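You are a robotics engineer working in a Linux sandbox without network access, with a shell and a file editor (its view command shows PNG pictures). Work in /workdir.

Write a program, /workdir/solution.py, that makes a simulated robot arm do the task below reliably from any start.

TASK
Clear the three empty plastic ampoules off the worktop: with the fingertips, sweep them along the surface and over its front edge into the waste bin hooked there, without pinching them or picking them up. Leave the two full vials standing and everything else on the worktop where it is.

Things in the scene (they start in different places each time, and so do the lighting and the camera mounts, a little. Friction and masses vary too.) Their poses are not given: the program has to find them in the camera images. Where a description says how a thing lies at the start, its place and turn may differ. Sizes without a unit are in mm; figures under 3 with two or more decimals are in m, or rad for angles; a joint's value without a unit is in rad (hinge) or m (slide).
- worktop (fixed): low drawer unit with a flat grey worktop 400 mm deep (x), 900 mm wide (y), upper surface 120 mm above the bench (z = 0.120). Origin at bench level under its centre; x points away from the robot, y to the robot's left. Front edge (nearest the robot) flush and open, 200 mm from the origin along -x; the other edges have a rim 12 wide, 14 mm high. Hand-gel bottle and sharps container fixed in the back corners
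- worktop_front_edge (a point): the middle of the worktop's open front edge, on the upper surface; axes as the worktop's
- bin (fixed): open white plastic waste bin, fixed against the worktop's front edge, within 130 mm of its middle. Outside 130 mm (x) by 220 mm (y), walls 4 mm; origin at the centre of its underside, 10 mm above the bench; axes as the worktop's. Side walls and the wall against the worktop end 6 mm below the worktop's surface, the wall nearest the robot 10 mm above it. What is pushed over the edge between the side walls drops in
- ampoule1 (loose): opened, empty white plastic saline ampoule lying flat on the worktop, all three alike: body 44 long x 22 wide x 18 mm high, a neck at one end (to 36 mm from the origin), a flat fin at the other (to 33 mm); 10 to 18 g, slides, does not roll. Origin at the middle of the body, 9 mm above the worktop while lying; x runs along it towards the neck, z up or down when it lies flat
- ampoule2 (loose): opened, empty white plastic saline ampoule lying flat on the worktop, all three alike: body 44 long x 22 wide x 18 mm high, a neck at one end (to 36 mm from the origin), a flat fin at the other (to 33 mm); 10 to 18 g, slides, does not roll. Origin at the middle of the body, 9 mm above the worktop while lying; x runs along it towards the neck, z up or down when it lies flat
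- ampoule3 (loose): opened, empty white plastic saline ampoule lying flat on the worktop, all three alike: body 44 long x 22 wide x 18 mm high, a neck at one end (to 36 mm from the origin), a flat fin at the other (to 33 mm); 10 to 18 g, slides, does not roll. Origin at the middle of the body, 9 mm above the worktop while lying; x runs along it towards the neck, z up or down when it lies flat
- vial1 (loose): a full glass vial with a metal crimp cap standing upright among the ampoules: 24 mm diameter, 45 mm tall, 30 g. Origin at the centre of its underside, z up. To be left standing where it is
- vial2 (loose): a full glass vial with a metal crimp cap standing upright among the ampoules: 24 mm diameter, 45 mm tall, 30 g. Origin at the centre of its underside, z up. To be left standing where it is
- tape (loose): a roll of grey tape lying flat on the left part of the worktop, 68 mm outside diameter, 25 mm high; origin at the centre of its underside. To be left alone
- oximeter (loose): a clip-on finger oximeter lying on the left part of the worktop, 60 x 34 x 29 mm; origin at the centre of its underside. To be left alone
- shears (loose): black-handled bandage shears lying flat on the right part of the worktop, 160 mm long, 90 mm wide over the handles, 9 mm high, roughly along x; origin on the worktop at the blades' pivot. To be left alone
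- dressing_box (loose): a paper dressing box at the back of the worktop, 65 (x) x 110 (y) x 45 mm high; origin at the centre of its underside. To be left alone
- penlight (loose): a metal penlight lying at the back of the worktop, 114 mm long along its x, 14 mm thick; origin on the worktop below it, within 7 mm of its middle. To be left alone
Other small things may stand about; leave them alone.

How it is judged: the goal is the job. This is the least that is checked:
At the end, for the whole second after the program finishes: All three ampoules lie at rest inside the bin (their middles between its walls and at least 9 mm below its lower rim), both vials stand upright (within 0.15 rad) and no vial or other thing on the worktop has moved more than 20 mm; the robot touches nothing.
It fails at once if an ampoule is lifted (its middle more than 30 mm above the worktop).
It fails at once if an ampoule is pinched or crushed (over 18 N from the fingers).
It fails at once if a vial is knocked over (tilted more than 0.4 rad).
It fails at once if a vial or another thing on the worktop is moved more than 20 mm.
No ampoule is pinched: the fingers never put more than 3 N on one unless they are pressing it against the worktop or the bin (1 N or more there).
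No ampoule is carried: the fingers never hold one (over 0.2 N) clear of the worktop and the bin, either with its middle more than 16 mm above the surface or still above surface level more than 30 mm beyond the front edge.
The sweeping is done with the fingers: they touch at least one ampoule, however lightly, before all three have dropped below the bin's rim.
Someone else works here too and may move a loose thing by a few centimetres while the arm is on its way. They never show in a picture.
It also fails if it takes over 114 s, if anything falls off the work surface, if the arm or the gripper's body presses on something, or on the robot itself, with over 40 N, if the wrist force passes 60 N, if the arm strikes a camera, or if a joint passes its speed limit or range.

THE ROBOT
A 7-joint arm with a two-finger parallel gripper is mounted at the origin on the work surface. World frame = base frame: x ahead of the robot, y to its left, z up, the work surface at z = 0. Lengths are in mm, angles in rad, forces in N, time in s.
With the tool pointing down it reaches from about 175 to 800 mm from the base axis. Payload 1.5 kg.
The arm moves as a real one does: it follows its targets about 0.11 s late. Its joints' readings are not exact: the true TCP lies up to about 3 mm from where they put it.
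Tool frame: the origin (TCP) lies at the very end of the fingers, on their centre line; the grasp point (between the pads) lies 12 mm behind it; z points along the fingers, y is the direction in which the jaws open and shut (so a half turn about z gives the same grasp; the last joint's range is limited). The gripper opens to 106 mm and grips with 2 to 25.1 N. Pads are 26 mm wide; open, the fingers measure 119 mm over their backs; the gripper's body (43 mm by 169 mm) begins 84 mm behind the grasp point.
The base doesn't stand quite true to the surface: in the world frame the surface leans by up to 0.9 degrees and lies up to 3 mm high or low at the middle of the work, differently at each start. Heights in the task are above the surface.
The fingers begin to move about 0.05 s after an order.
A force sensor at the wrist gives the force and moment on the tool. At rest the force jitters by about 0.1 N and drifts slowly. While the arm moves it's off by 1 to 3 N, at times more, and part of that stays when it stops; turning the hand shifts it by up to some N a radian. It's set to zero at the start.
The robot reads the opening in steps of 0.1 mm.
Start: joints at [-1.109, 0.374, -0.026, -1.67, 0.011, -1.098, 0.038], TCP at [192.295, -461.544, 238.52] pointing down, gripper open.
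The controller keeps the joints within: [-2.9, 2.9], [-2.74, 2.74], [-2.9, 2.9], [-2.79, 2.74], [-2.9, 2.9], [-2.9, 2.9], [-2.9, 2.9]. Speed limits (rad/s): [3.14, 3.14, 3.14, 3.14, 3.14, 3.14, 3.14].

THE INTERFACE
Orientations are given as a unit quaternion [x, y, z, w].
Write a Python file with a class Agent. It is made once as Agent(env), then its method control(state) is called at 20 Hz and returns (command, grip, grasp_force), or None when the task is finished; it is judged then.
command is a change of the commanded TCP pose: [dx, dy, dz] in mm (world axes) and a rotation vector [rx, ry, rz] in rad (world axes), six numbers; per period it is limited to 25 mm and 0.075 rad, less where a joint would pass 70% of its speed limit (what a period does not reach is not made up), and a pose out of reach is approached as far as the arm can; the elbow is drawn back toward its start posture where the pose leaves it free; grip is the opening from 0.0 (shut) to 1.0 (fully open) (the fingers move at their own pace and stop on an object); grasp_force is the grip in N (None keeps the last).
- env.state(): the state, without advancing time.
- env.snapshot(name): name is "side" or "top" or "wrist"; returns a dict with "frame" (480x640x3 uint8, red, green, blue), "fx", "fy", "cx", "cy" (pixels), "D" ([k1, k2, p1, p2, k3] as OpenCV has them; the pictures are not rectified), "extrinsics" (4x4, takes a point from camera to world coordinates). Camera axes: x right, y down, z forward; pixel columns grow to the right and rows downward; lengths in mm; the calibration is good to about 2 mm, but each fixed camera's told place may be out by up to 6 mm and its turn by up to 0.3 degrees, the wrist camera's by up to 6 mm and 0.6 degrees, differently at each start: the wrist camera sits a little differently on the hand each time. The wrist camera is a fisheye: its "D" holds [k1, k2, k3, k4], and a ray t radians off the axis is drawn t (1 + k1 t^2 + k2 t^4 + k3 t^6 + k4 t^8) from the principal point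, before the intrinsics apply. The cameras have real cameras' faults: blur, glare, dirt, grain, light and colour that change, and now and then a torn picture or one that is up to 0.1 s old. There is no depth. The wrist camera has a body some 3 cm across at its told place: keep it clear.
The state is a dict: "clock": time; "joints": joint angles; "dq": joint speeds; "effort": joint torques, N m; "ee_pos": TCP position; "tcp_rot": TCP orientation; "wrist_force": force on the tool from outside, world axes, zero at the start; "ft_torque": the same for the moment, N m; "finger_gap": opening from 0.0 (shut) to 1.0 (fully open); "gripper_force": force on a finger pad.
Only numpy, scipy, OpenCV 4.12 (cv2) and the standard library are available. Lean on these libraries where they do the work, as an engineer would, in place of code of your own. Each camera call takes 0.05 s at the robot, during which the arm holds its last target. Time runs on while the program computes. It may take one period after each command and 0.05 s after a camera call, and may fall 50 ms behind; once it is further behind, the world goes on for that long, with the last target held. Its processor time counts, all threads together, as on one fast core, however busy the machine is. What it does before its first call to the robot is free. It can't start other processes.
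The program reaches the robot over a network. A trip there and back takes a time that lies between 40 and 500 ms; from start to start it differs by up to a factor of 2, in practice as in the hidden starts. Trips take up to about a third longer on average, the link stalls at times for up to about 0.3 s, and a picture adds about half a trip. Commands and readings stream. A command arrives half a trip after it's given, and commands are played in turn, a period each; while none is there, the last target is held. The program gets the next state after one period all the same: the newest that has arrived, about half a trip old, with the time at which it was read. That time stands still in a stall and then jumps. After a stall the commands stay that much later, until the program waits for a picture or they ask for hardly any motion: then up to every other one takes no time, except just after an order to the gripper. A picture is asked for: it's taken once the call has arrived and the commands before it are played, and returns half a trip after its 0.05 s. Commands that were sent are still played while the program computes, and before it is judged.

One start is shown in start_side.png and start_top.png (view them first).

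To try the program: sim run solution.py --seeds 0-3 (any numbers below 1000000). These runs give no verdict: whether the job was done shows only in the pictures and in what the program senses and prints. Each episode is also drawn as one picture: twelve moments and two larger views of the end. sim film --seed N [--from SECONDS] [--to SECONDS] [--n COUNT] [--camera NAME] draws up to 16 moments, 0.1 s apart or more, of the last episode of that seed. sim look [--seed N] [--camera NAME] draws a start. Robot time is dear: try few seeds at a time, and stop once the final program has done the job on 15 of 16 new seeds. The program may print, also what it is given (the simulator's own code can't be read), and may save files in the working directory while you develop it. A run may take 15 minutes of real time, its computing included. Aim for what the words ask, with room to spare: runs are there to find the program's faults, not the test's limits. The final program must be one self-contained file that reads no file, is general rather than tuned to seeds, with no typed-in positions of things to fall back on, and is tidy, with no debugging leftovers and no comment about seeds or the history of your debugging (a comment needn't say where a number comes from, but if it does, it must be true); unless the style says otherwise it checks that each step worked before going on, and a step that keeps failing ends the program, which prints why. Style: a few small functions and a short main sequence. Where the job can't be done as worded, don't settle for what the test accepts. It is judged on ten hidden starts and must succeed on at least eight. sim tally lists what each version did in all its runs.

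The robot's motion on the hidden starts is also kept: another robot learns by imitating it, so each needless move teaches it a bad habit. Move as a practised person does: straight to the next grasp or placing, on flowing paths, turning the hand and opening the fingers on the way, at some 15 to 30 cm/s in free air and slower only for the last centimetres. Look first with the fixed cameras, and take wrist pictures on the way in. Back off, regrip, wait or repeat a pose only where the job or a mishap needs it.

View /workdir/start_side.png

View /workdir/start_top.png

```bash
cd /workdir; ls -la; sim --help; sim run --help; sim look --help; sim film --help; nproc; python3 -V
```

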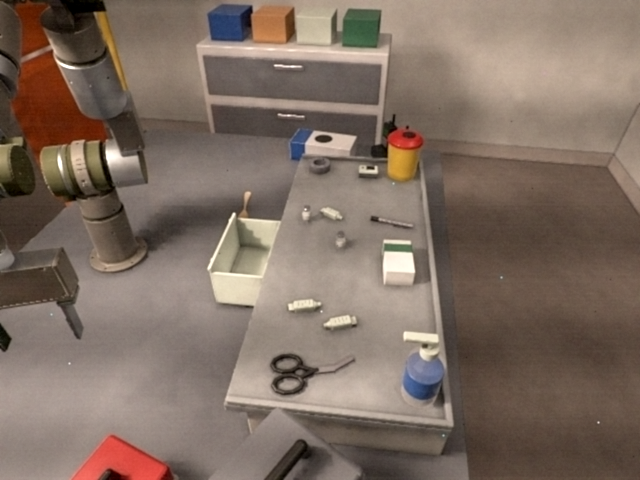

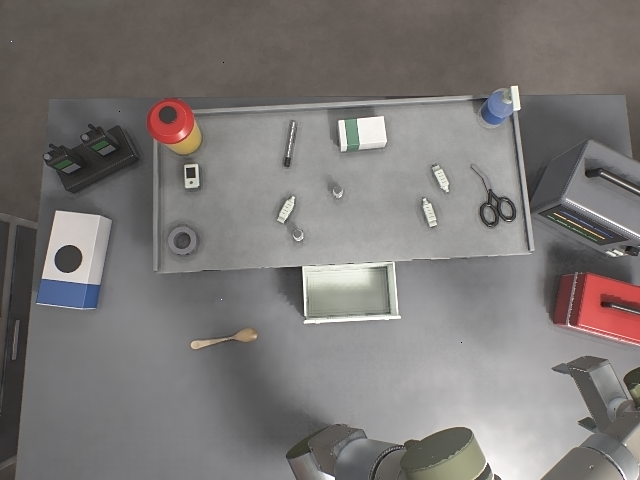

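```text
total 720
drwxr-xr-x  3 agent agent   4096 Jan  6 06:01 .
drwxr-xr-x 23 root  root    4096 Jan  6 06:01 ..
drwxr-xr-x  2 agent agent   4096 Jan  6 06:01 pics
-rw-r--r--  1 agent agent 380259 Jan  1  1970 start_side.png
-rw-r--r--  1 agent agent 340937 Jan  1  1970 start_top.png
usage: sim [-h] {run,look,film,tally} ...

positional arguments:
  {run,look,film,tally}

options:
  -h, --help            show this help message and exit
usage: sim run [-h] [--seeds SEEDS] [--film] program

positional arguments:
  program

options:
  -h, --help     show this help message and exit
  --seeds SEEDS
  --film
usage: sim look [-h] [--seed SEED] [--camera CAMERA]

options:
  -h, --help       show this help message and exit
  --seed SEED
  --camera CAMERA
usage: sim film [-h] [--seed SEED] [--from START] [--to STOP] [--n N]
                [--camera CAMERA]

options:
  -h, --help       show this help message and exit
  --seed SEED
  --from START
  --to STOP
  --n N
  --camera CAMERA
4
Python 3.13.15
```

```bash
cd /workdir; for s in 0 1 2; do sim look --seed $s --camera top; done; sim look --seed 0 --camera wrist; sim look --seed 1; ls -la pics; python3 -c "import cv2,scipy,numpy;print(cv2.__version__,scipy.__version__,numpy.__version__)"; pip list 2>/dev/null; sim tally
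```

```text
picture: /workdir/pics/look_1.png
picture: /workdir/pics/look_2.png
picture: /workdir/pics/look_3.png
picture: /workdir/pics/look_4.png
picture: /workdir/pics/look_5.png
total 2036
drwxr-xr-x 2 agent agent   4096 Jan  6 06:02 .
drwxr-xr-x 3 agent agent   4096 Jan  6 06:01 ..
-rw-r--r-- 1 agent agent 309916 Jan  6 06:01 look_1.png
-rw-r--r-- 1 agent agent 344965 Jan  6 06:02 look_2.png
-rw-r--r-- 1 agent agent 638546 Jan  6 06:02 look_3.png
-rw-r--r-- 1 agent agent 428709 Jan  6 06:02 look_4.png
-rw-r--r-- 1 agent agent 347785 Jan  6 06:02 look_5.png
4.12.0 1.16.1 2.3.5
no runs yet
```

View /workdir/pics/look_1.png

View /workdir/pics/look_2.png

View /workdir/pics/look_3.png

View /workdir/pics/look_4.png

View /workdir/pics/look_5.png

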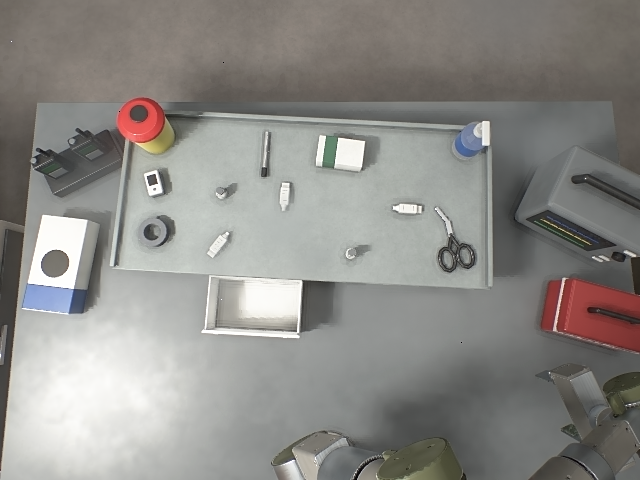

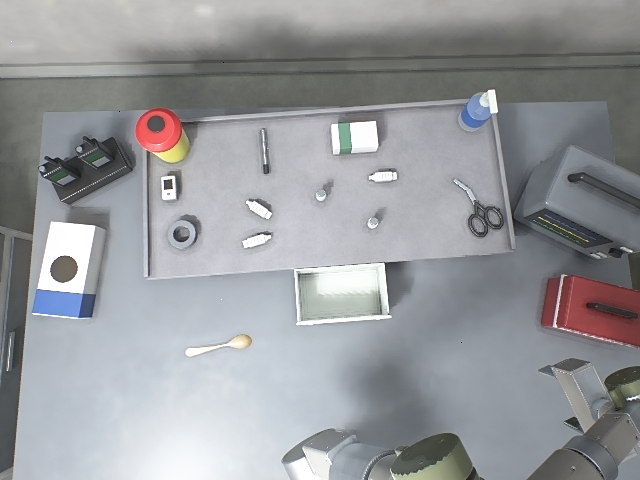

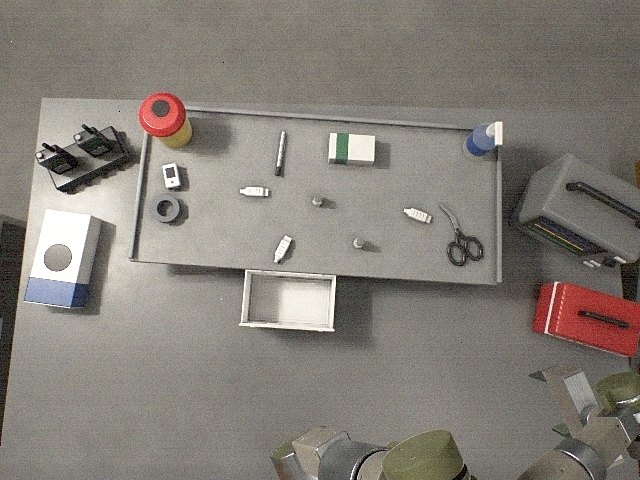

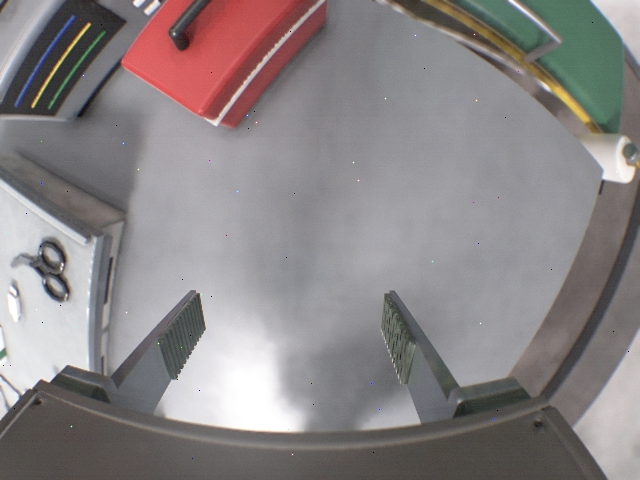

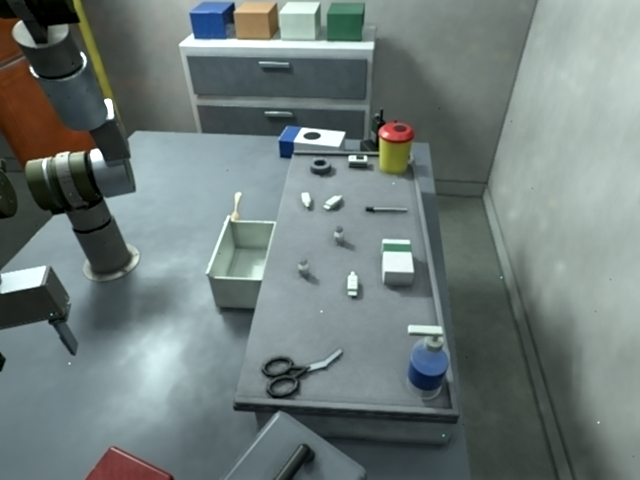

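```bash
cd /workdir; mkdir -p dev data; cat > dev/grab.py <<'E'
import pickle, time, os, numpy as np
class Agent:
    def __init__(s, env):
        s.env=env
        d={'state':env.state(),'shots':[]}
        for n in ['top','side','top','side','top','wrist']:
            d['shots'].append((n,env.snapshot(n),env.state()['clock']))
        k=len([f for f in os.listdir('/workdir/data') if f.startswith('g')])
        pickle.dump(d,open(f'/workdir/data/g{k}_{os.getpid()}.pkl','wb'))
        np.set_printoptions(precision=3,suppress=True)
        print(k,[round(x[2],2) for x in d['shots']])
        if k==0:
            print(d['state'])
            for n,x,_ in d['shots'][:2]+d['shots'][-1:]: print(n,{a:b for a,b in x.items() if a!='frame'})
    def control(s, st): return None
E
time sim run dev/grab.py --seeds 0-0; ls data
```

```text
seed 0: ran (3.01 s)
  peaks (forces smoothed over 0.04 s; joint_speed as a share of its limit): {'wrist_N': 0.08, 'joint_speed': 0.0}
  printed:
    0 [0.2, 0.53, 0.78, 1.04, 1.35, 1.62]
    {'clock': 0.0, 'joints': array([-1.109,  0.374, -0.025, -1.677,  0.013, -1.099,  0.038]), 'dq': array([-0.003, -0.001, -0.003,  0.001, -0.001,  0.   ,  0.   ]), 'effort': array([ -0.225, -25.703,  -1.661,   9.28 ,  -0.649,   0.05 ,   0.006]), 'ee_pos': array([ 191.847, -457.899,  235.994]), 'tcp_rot': array([ 0.832, -0.555, -0.003, -0.003]), 'wrist_force': array([0., 0., 0.]), 'ft_torque': array([-0.002, -0.001, -0.003]), 'gripper_force': 0.0, 'finger_gap': 1.0001887148518587}
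    top {'fx': 494.19, 'fy': 494.19, 'cx': 316.42, 'cy': 217.2, 'D': array([0., 0., 0., 0., 0.]), 'extrinsics': array([[  -0.007,   -0.985,    0.173,  393.058],
           [  -1.   ,    0.008,    0.005,   19.348],
           [  -0.007,   -0.173,   -0.985, 1298.522],
           [   0.   ,    0.   ,    0.   ,    1.   ]])}
    side {'fx': 436.02666666666664, 'fy': 436.02666666666664, 'cx': 319.5, 'cy': 239.5, 'D': array([-0.05,  0.06,  0.  ,  0.  ,  0.  ]), 'extrinsics': array([[   0.989,    0.1  ,   -0.109,  728.286],
           [   0.148,   -0.627,    0.764, -840.713],
           [   0.008,   -0.772,   -0.635,  825.015],
           [   0.   ,    0.   ,    0.   ,    1.   ]])}
    wrist {'fx': 299.944, 'fy': 299.94800000000004, 'cx': 315.836, 'cy': 250.448, 'D': array([-0.023, -0.   , -0.   , -0.001]), 'extrinsics': array([[  -0.923,   -0.368,   -0.112,  206.436],
           [  -0.384,    0.881,    0.274, -537.241],
           [  -0.002,    0.296,   -0.955,  388.281],
           [   0.   ,    0.   ,    0.   ,    1.   ]])}
1 run
g0_1210.pkl

real	0m23.110s
user	0m0.116s
sys	0m0.052s
```

```bash
cd /workdir; rm data/*; sed -i "s#k=len.*#k=int(time.time()*10)%1000000#" dev/grab.py; time sim run dev/grab.py --seeds 0-15 | grep -v peaks; ls data pics
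```

```text
seed 0: ran (3.01 s)
  printed:
    154002 [0.2, 0.53, 0.78, 1.04, 1.35, 1.62]
seed 1: ran (3.09 s)
  printed:
    154213 [0.21, 0.54, 0.82, 1.13, 1.4, 1.69]
seed 2: ran (2.91 s)
  printed:
    154192 [0.25, 0.52, 0.77, 1.0, 1.28, 1.52]
seed 3: ran (3.98 s)
  printed:
    154282 [0.31, 0.81, 1.23, 1.68, 2.12, 2.52]
seed 4: ran (3.78 s)
  printed:
    154303 [0.31, 0.7, 1.07, 1.53, 1.98, 2.33]
seed 5: ran (4.06 s)
  printed:
    154531 [0.44, 0.88, 1.3, 1.73, 2.2, 2.61]
seed 6: ran (3.02 s)
  printed:
    154511 [0.17, 0.46, 0.73, 0.95, 1.38, 1.65]
seed 7: ran (4.08 s)
  printed:
    154634 [0.33, 0.82, 1.27, 1.73, 2.21, 2.65]
seed 8: ran (3.34 s)
  printed:
    154655 [0.28, 0.63, 0.94, 1.29, 1.64, 1.95]
seed 9: ran (3.44 s)
  printed:
    154823 [0.26, 0.61, 0.93, 1.29, 1.7, 2.04]
seed 10: ran (3.53 s)
  printed:
    154845 [0.26, 0.63, 0.91, 1.38, 1.77, 2.12]
seed 11: ran (2.98 s)
  printed:
    154952 [0.21, 0.47, 0.74, 0.99, 1.3, 1.61]
seed 12: ran (2.84 s)
  printed:
    154963 [0.17, 0.45, 0.7, 0.96, 1.2, 1.48]
seed 13: ran (2.92 s)
  printed:
    155091 [0.17, 0.46, 0.75, 1.02, 1.27, 1.54]
seed 14: ran (3.66 s)
  printed:
    155153 [0.28, 0.7, 1.08, 1.47, 1.86, 2.24]
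seed 15: ran (3.46 s)
  printed:
    155205 [0.25, 0.63, 0.98, 1.34, 1.69, 2.06]
16 run
data:
g154002_1536.pkl
g154192_1539.pkl
g154213_1538.pkl
g154282_1542.pkl
g154303_1549.pkl
g154511_2636.pkl
g154531_2597.pkl
g154634_2754.pkl
g154655_2791.pkl
g154823_3678.pkl
g154845_3709.pkl
g154952_4020.pkl
g154963_4115.pkl
g155091_4816.pkl
g155153_4917.pkl
g155205_5272.pkl

pics:
look_1.png
look_2.png
look_3.png
look_4.png
look_5.png

real	2m8.004s
user	0m0.095s
sys	0m0.047s
```

```bash
cd /workdir; i=0; for k in 154002 154213 154192 154282 154303 154531 154511 154634 154655 154823 154845 154952 154963 155091 155153 155205; do mv data/g${k}_* data/s$i.pkl; i=$((i+1)); done
cat > dev/rect.py <<'E'
import pickle,cv2,numpy as np,sys
def proj(c,P):
    T=np.linalg.inv(c['extrinsics']); q=P@T[:3,:3].T+T[:3,3]
    x,y=q[...,0]/q[...,2],q[...,1]/q[...,2]; r=x*x+y*y; D=c['D']; f=1+D[0]*r+D[1]*r*r+D[4]*r**3
    return (c['fx']*x*f+c['cx']).astype('f4'),(c['fy']*y*f+c['cy']).astype('f4')
X,Y=np.meshgrid(np.arange(850,200,-1.),np.arange(560,-560,-1.),indexing='ij')
P=np.dstack([X,Y,X*0+120])
for cam,idx in(('top',0),('side',1)):
  for g in range(2):
    ims=[]
    for s in range(8*g,8*g+8):
        c=pickle.load(open(f'data/s{s}.pkl','rb'))['shots'][idx][1]
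        ims.append(cv2.resize(cv2.remap(c['frame'][...,::-1],*proj(c,P),cv2.INTER_CUBIC),None,fx=.8,fy=.8))
    cv2.imwrite(f'pics/r_{cam}{g}.png',np.vstack([np.hstack(ims[i:i+2]) for i in range(0,8,2)]))
E
python3 dev/rect.py
```

View /workdir/pics/r_top0.png

View /workdir/pics/r_top1.png

View /workdir/pics/r_side0.png

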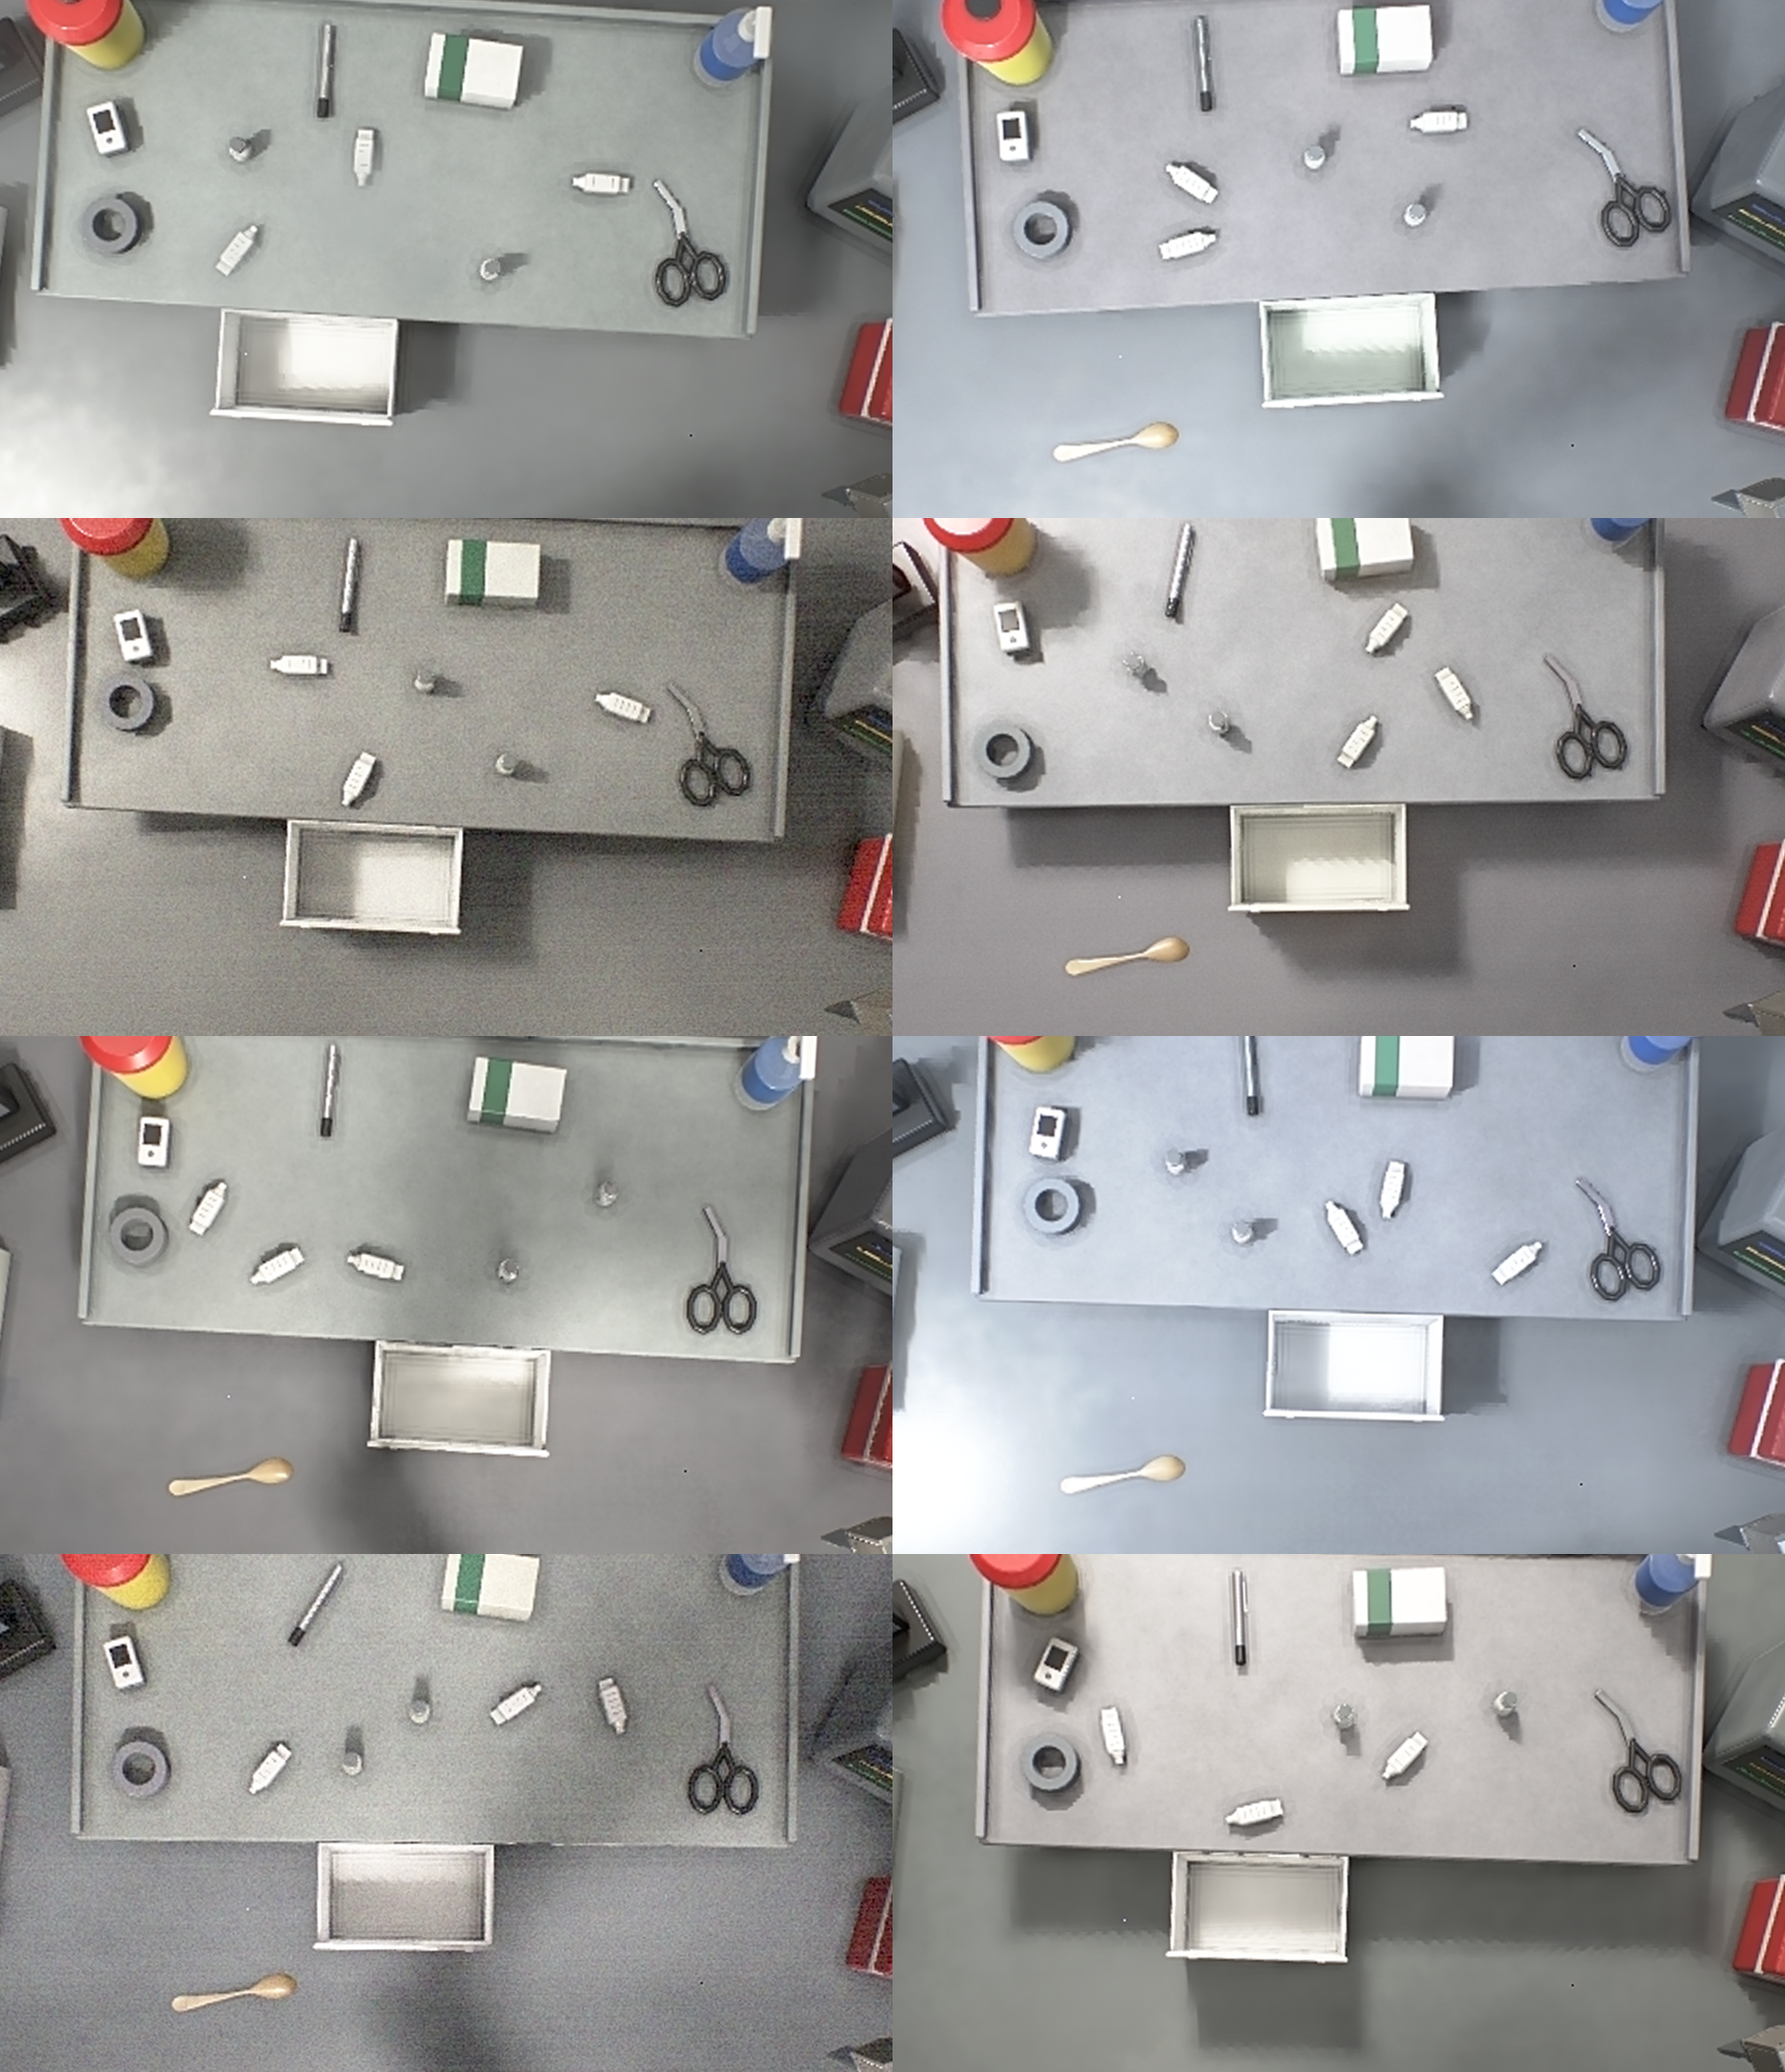

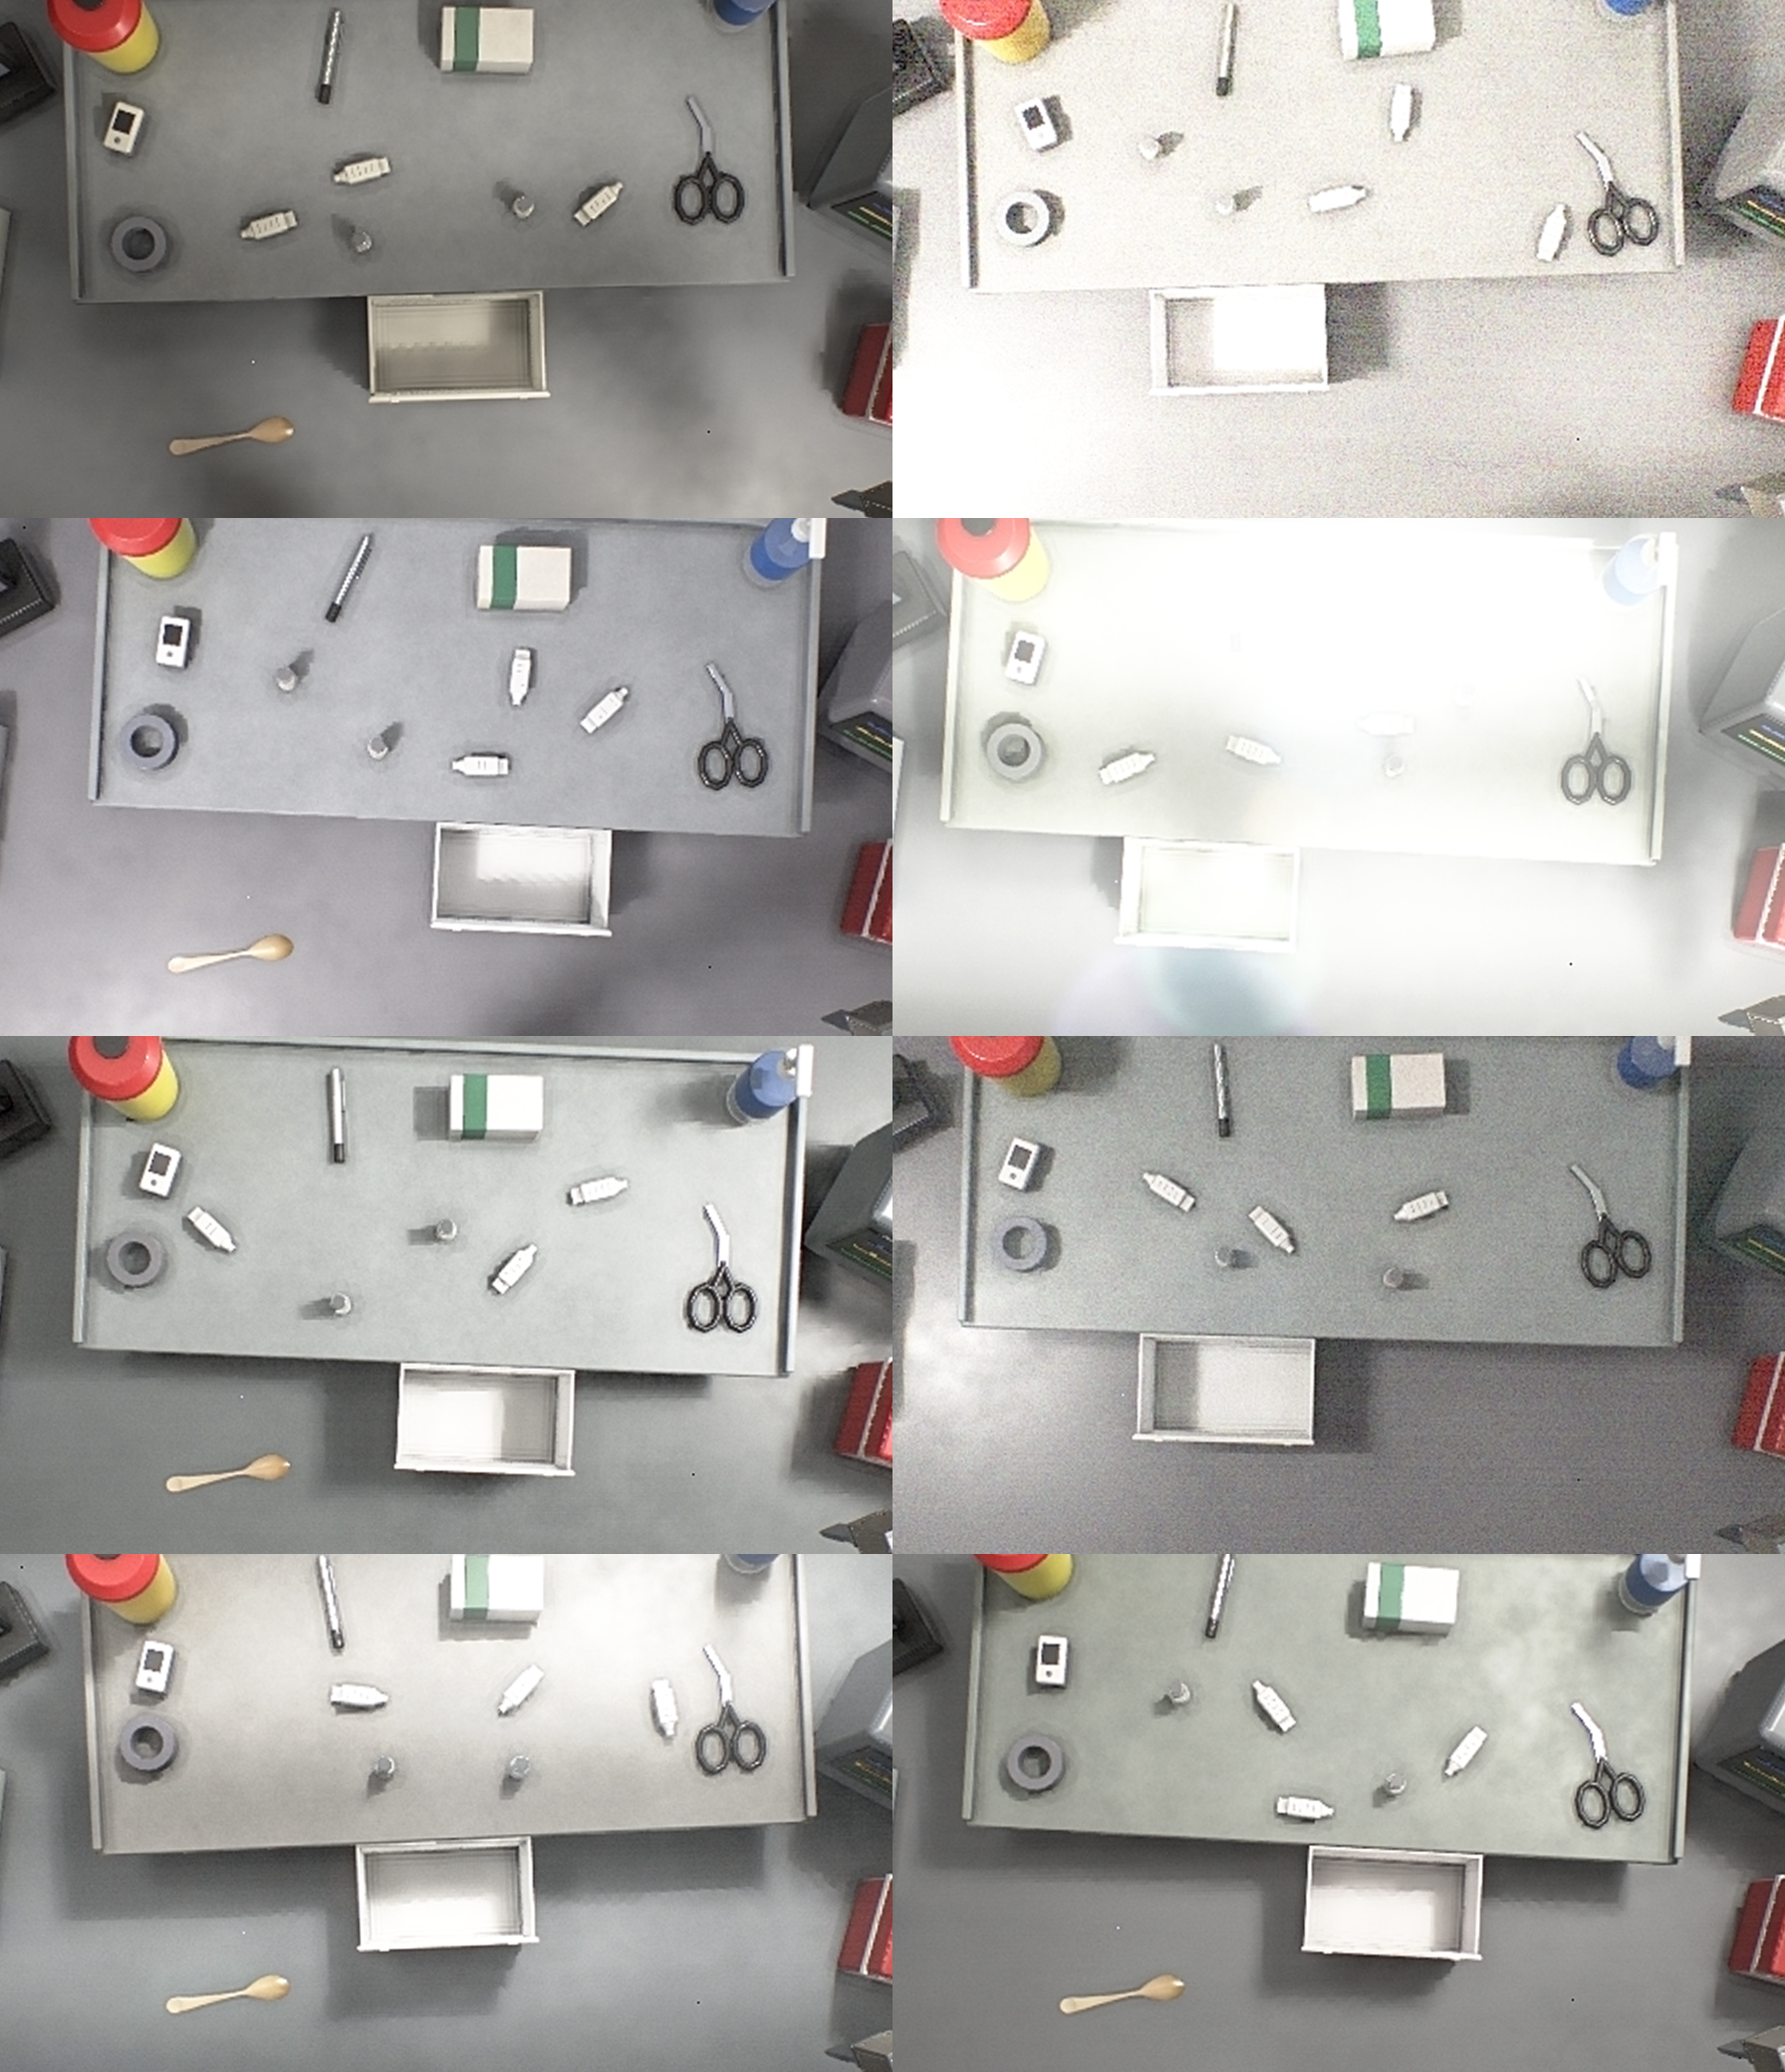

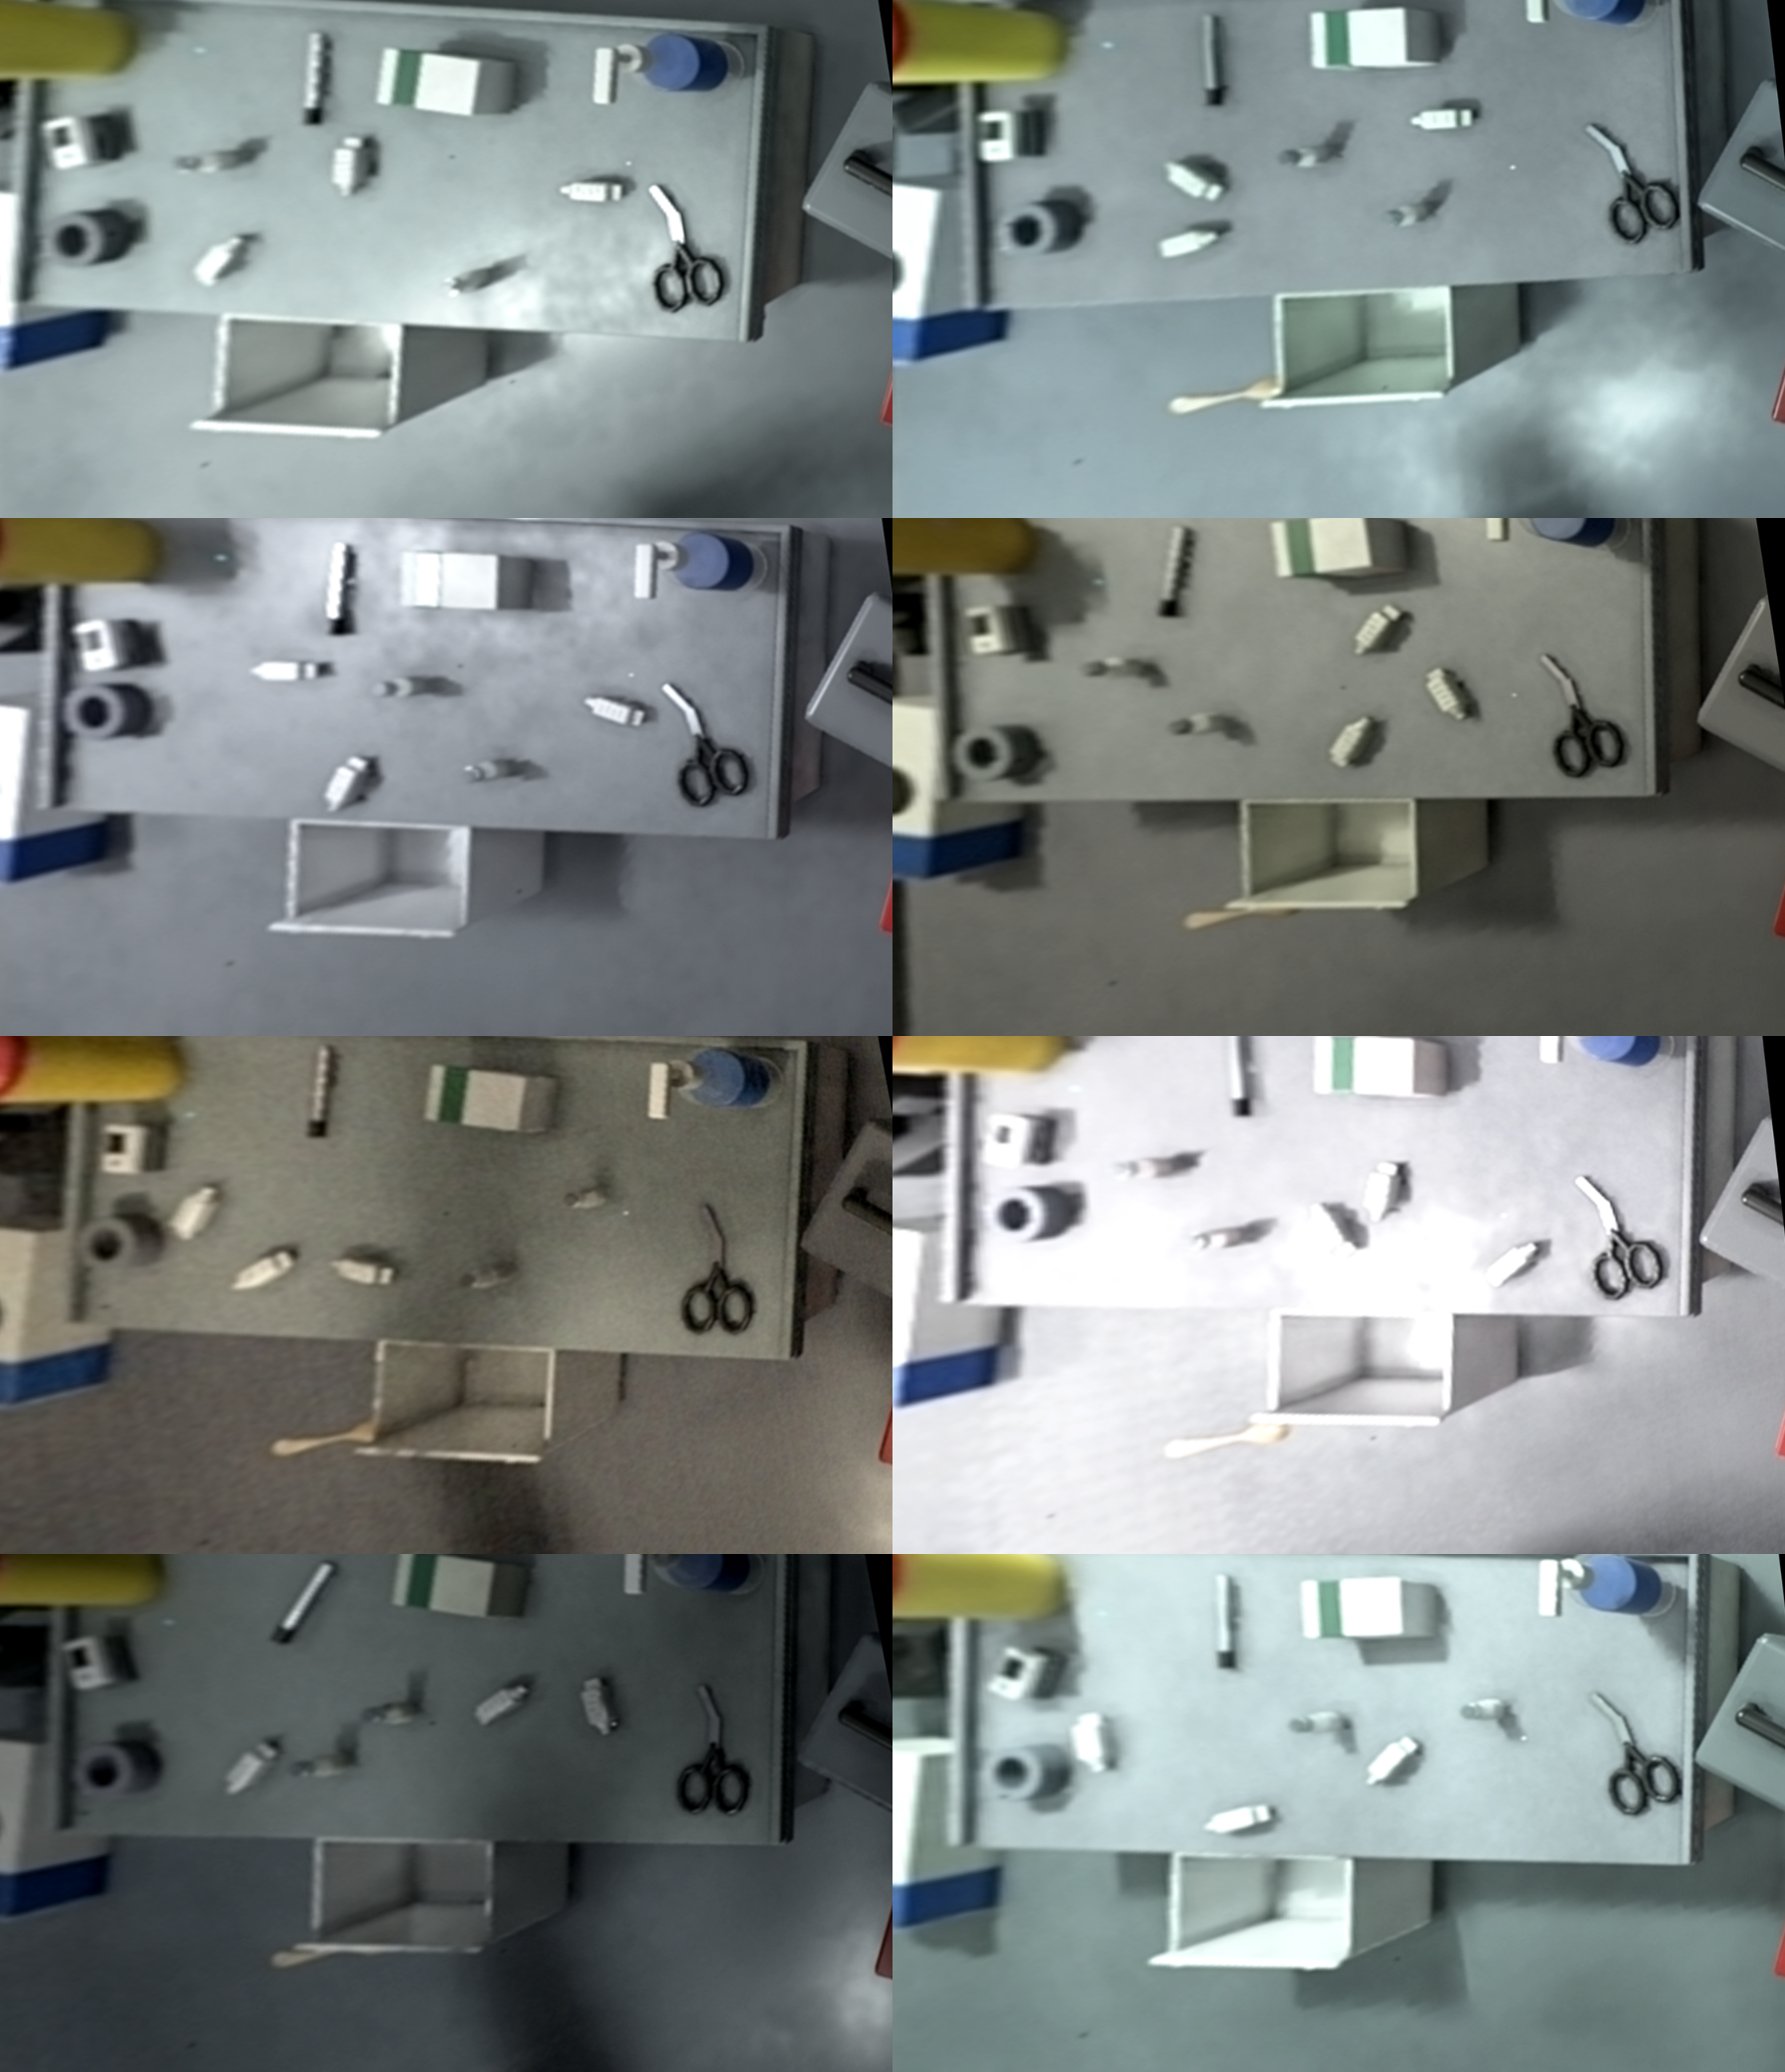

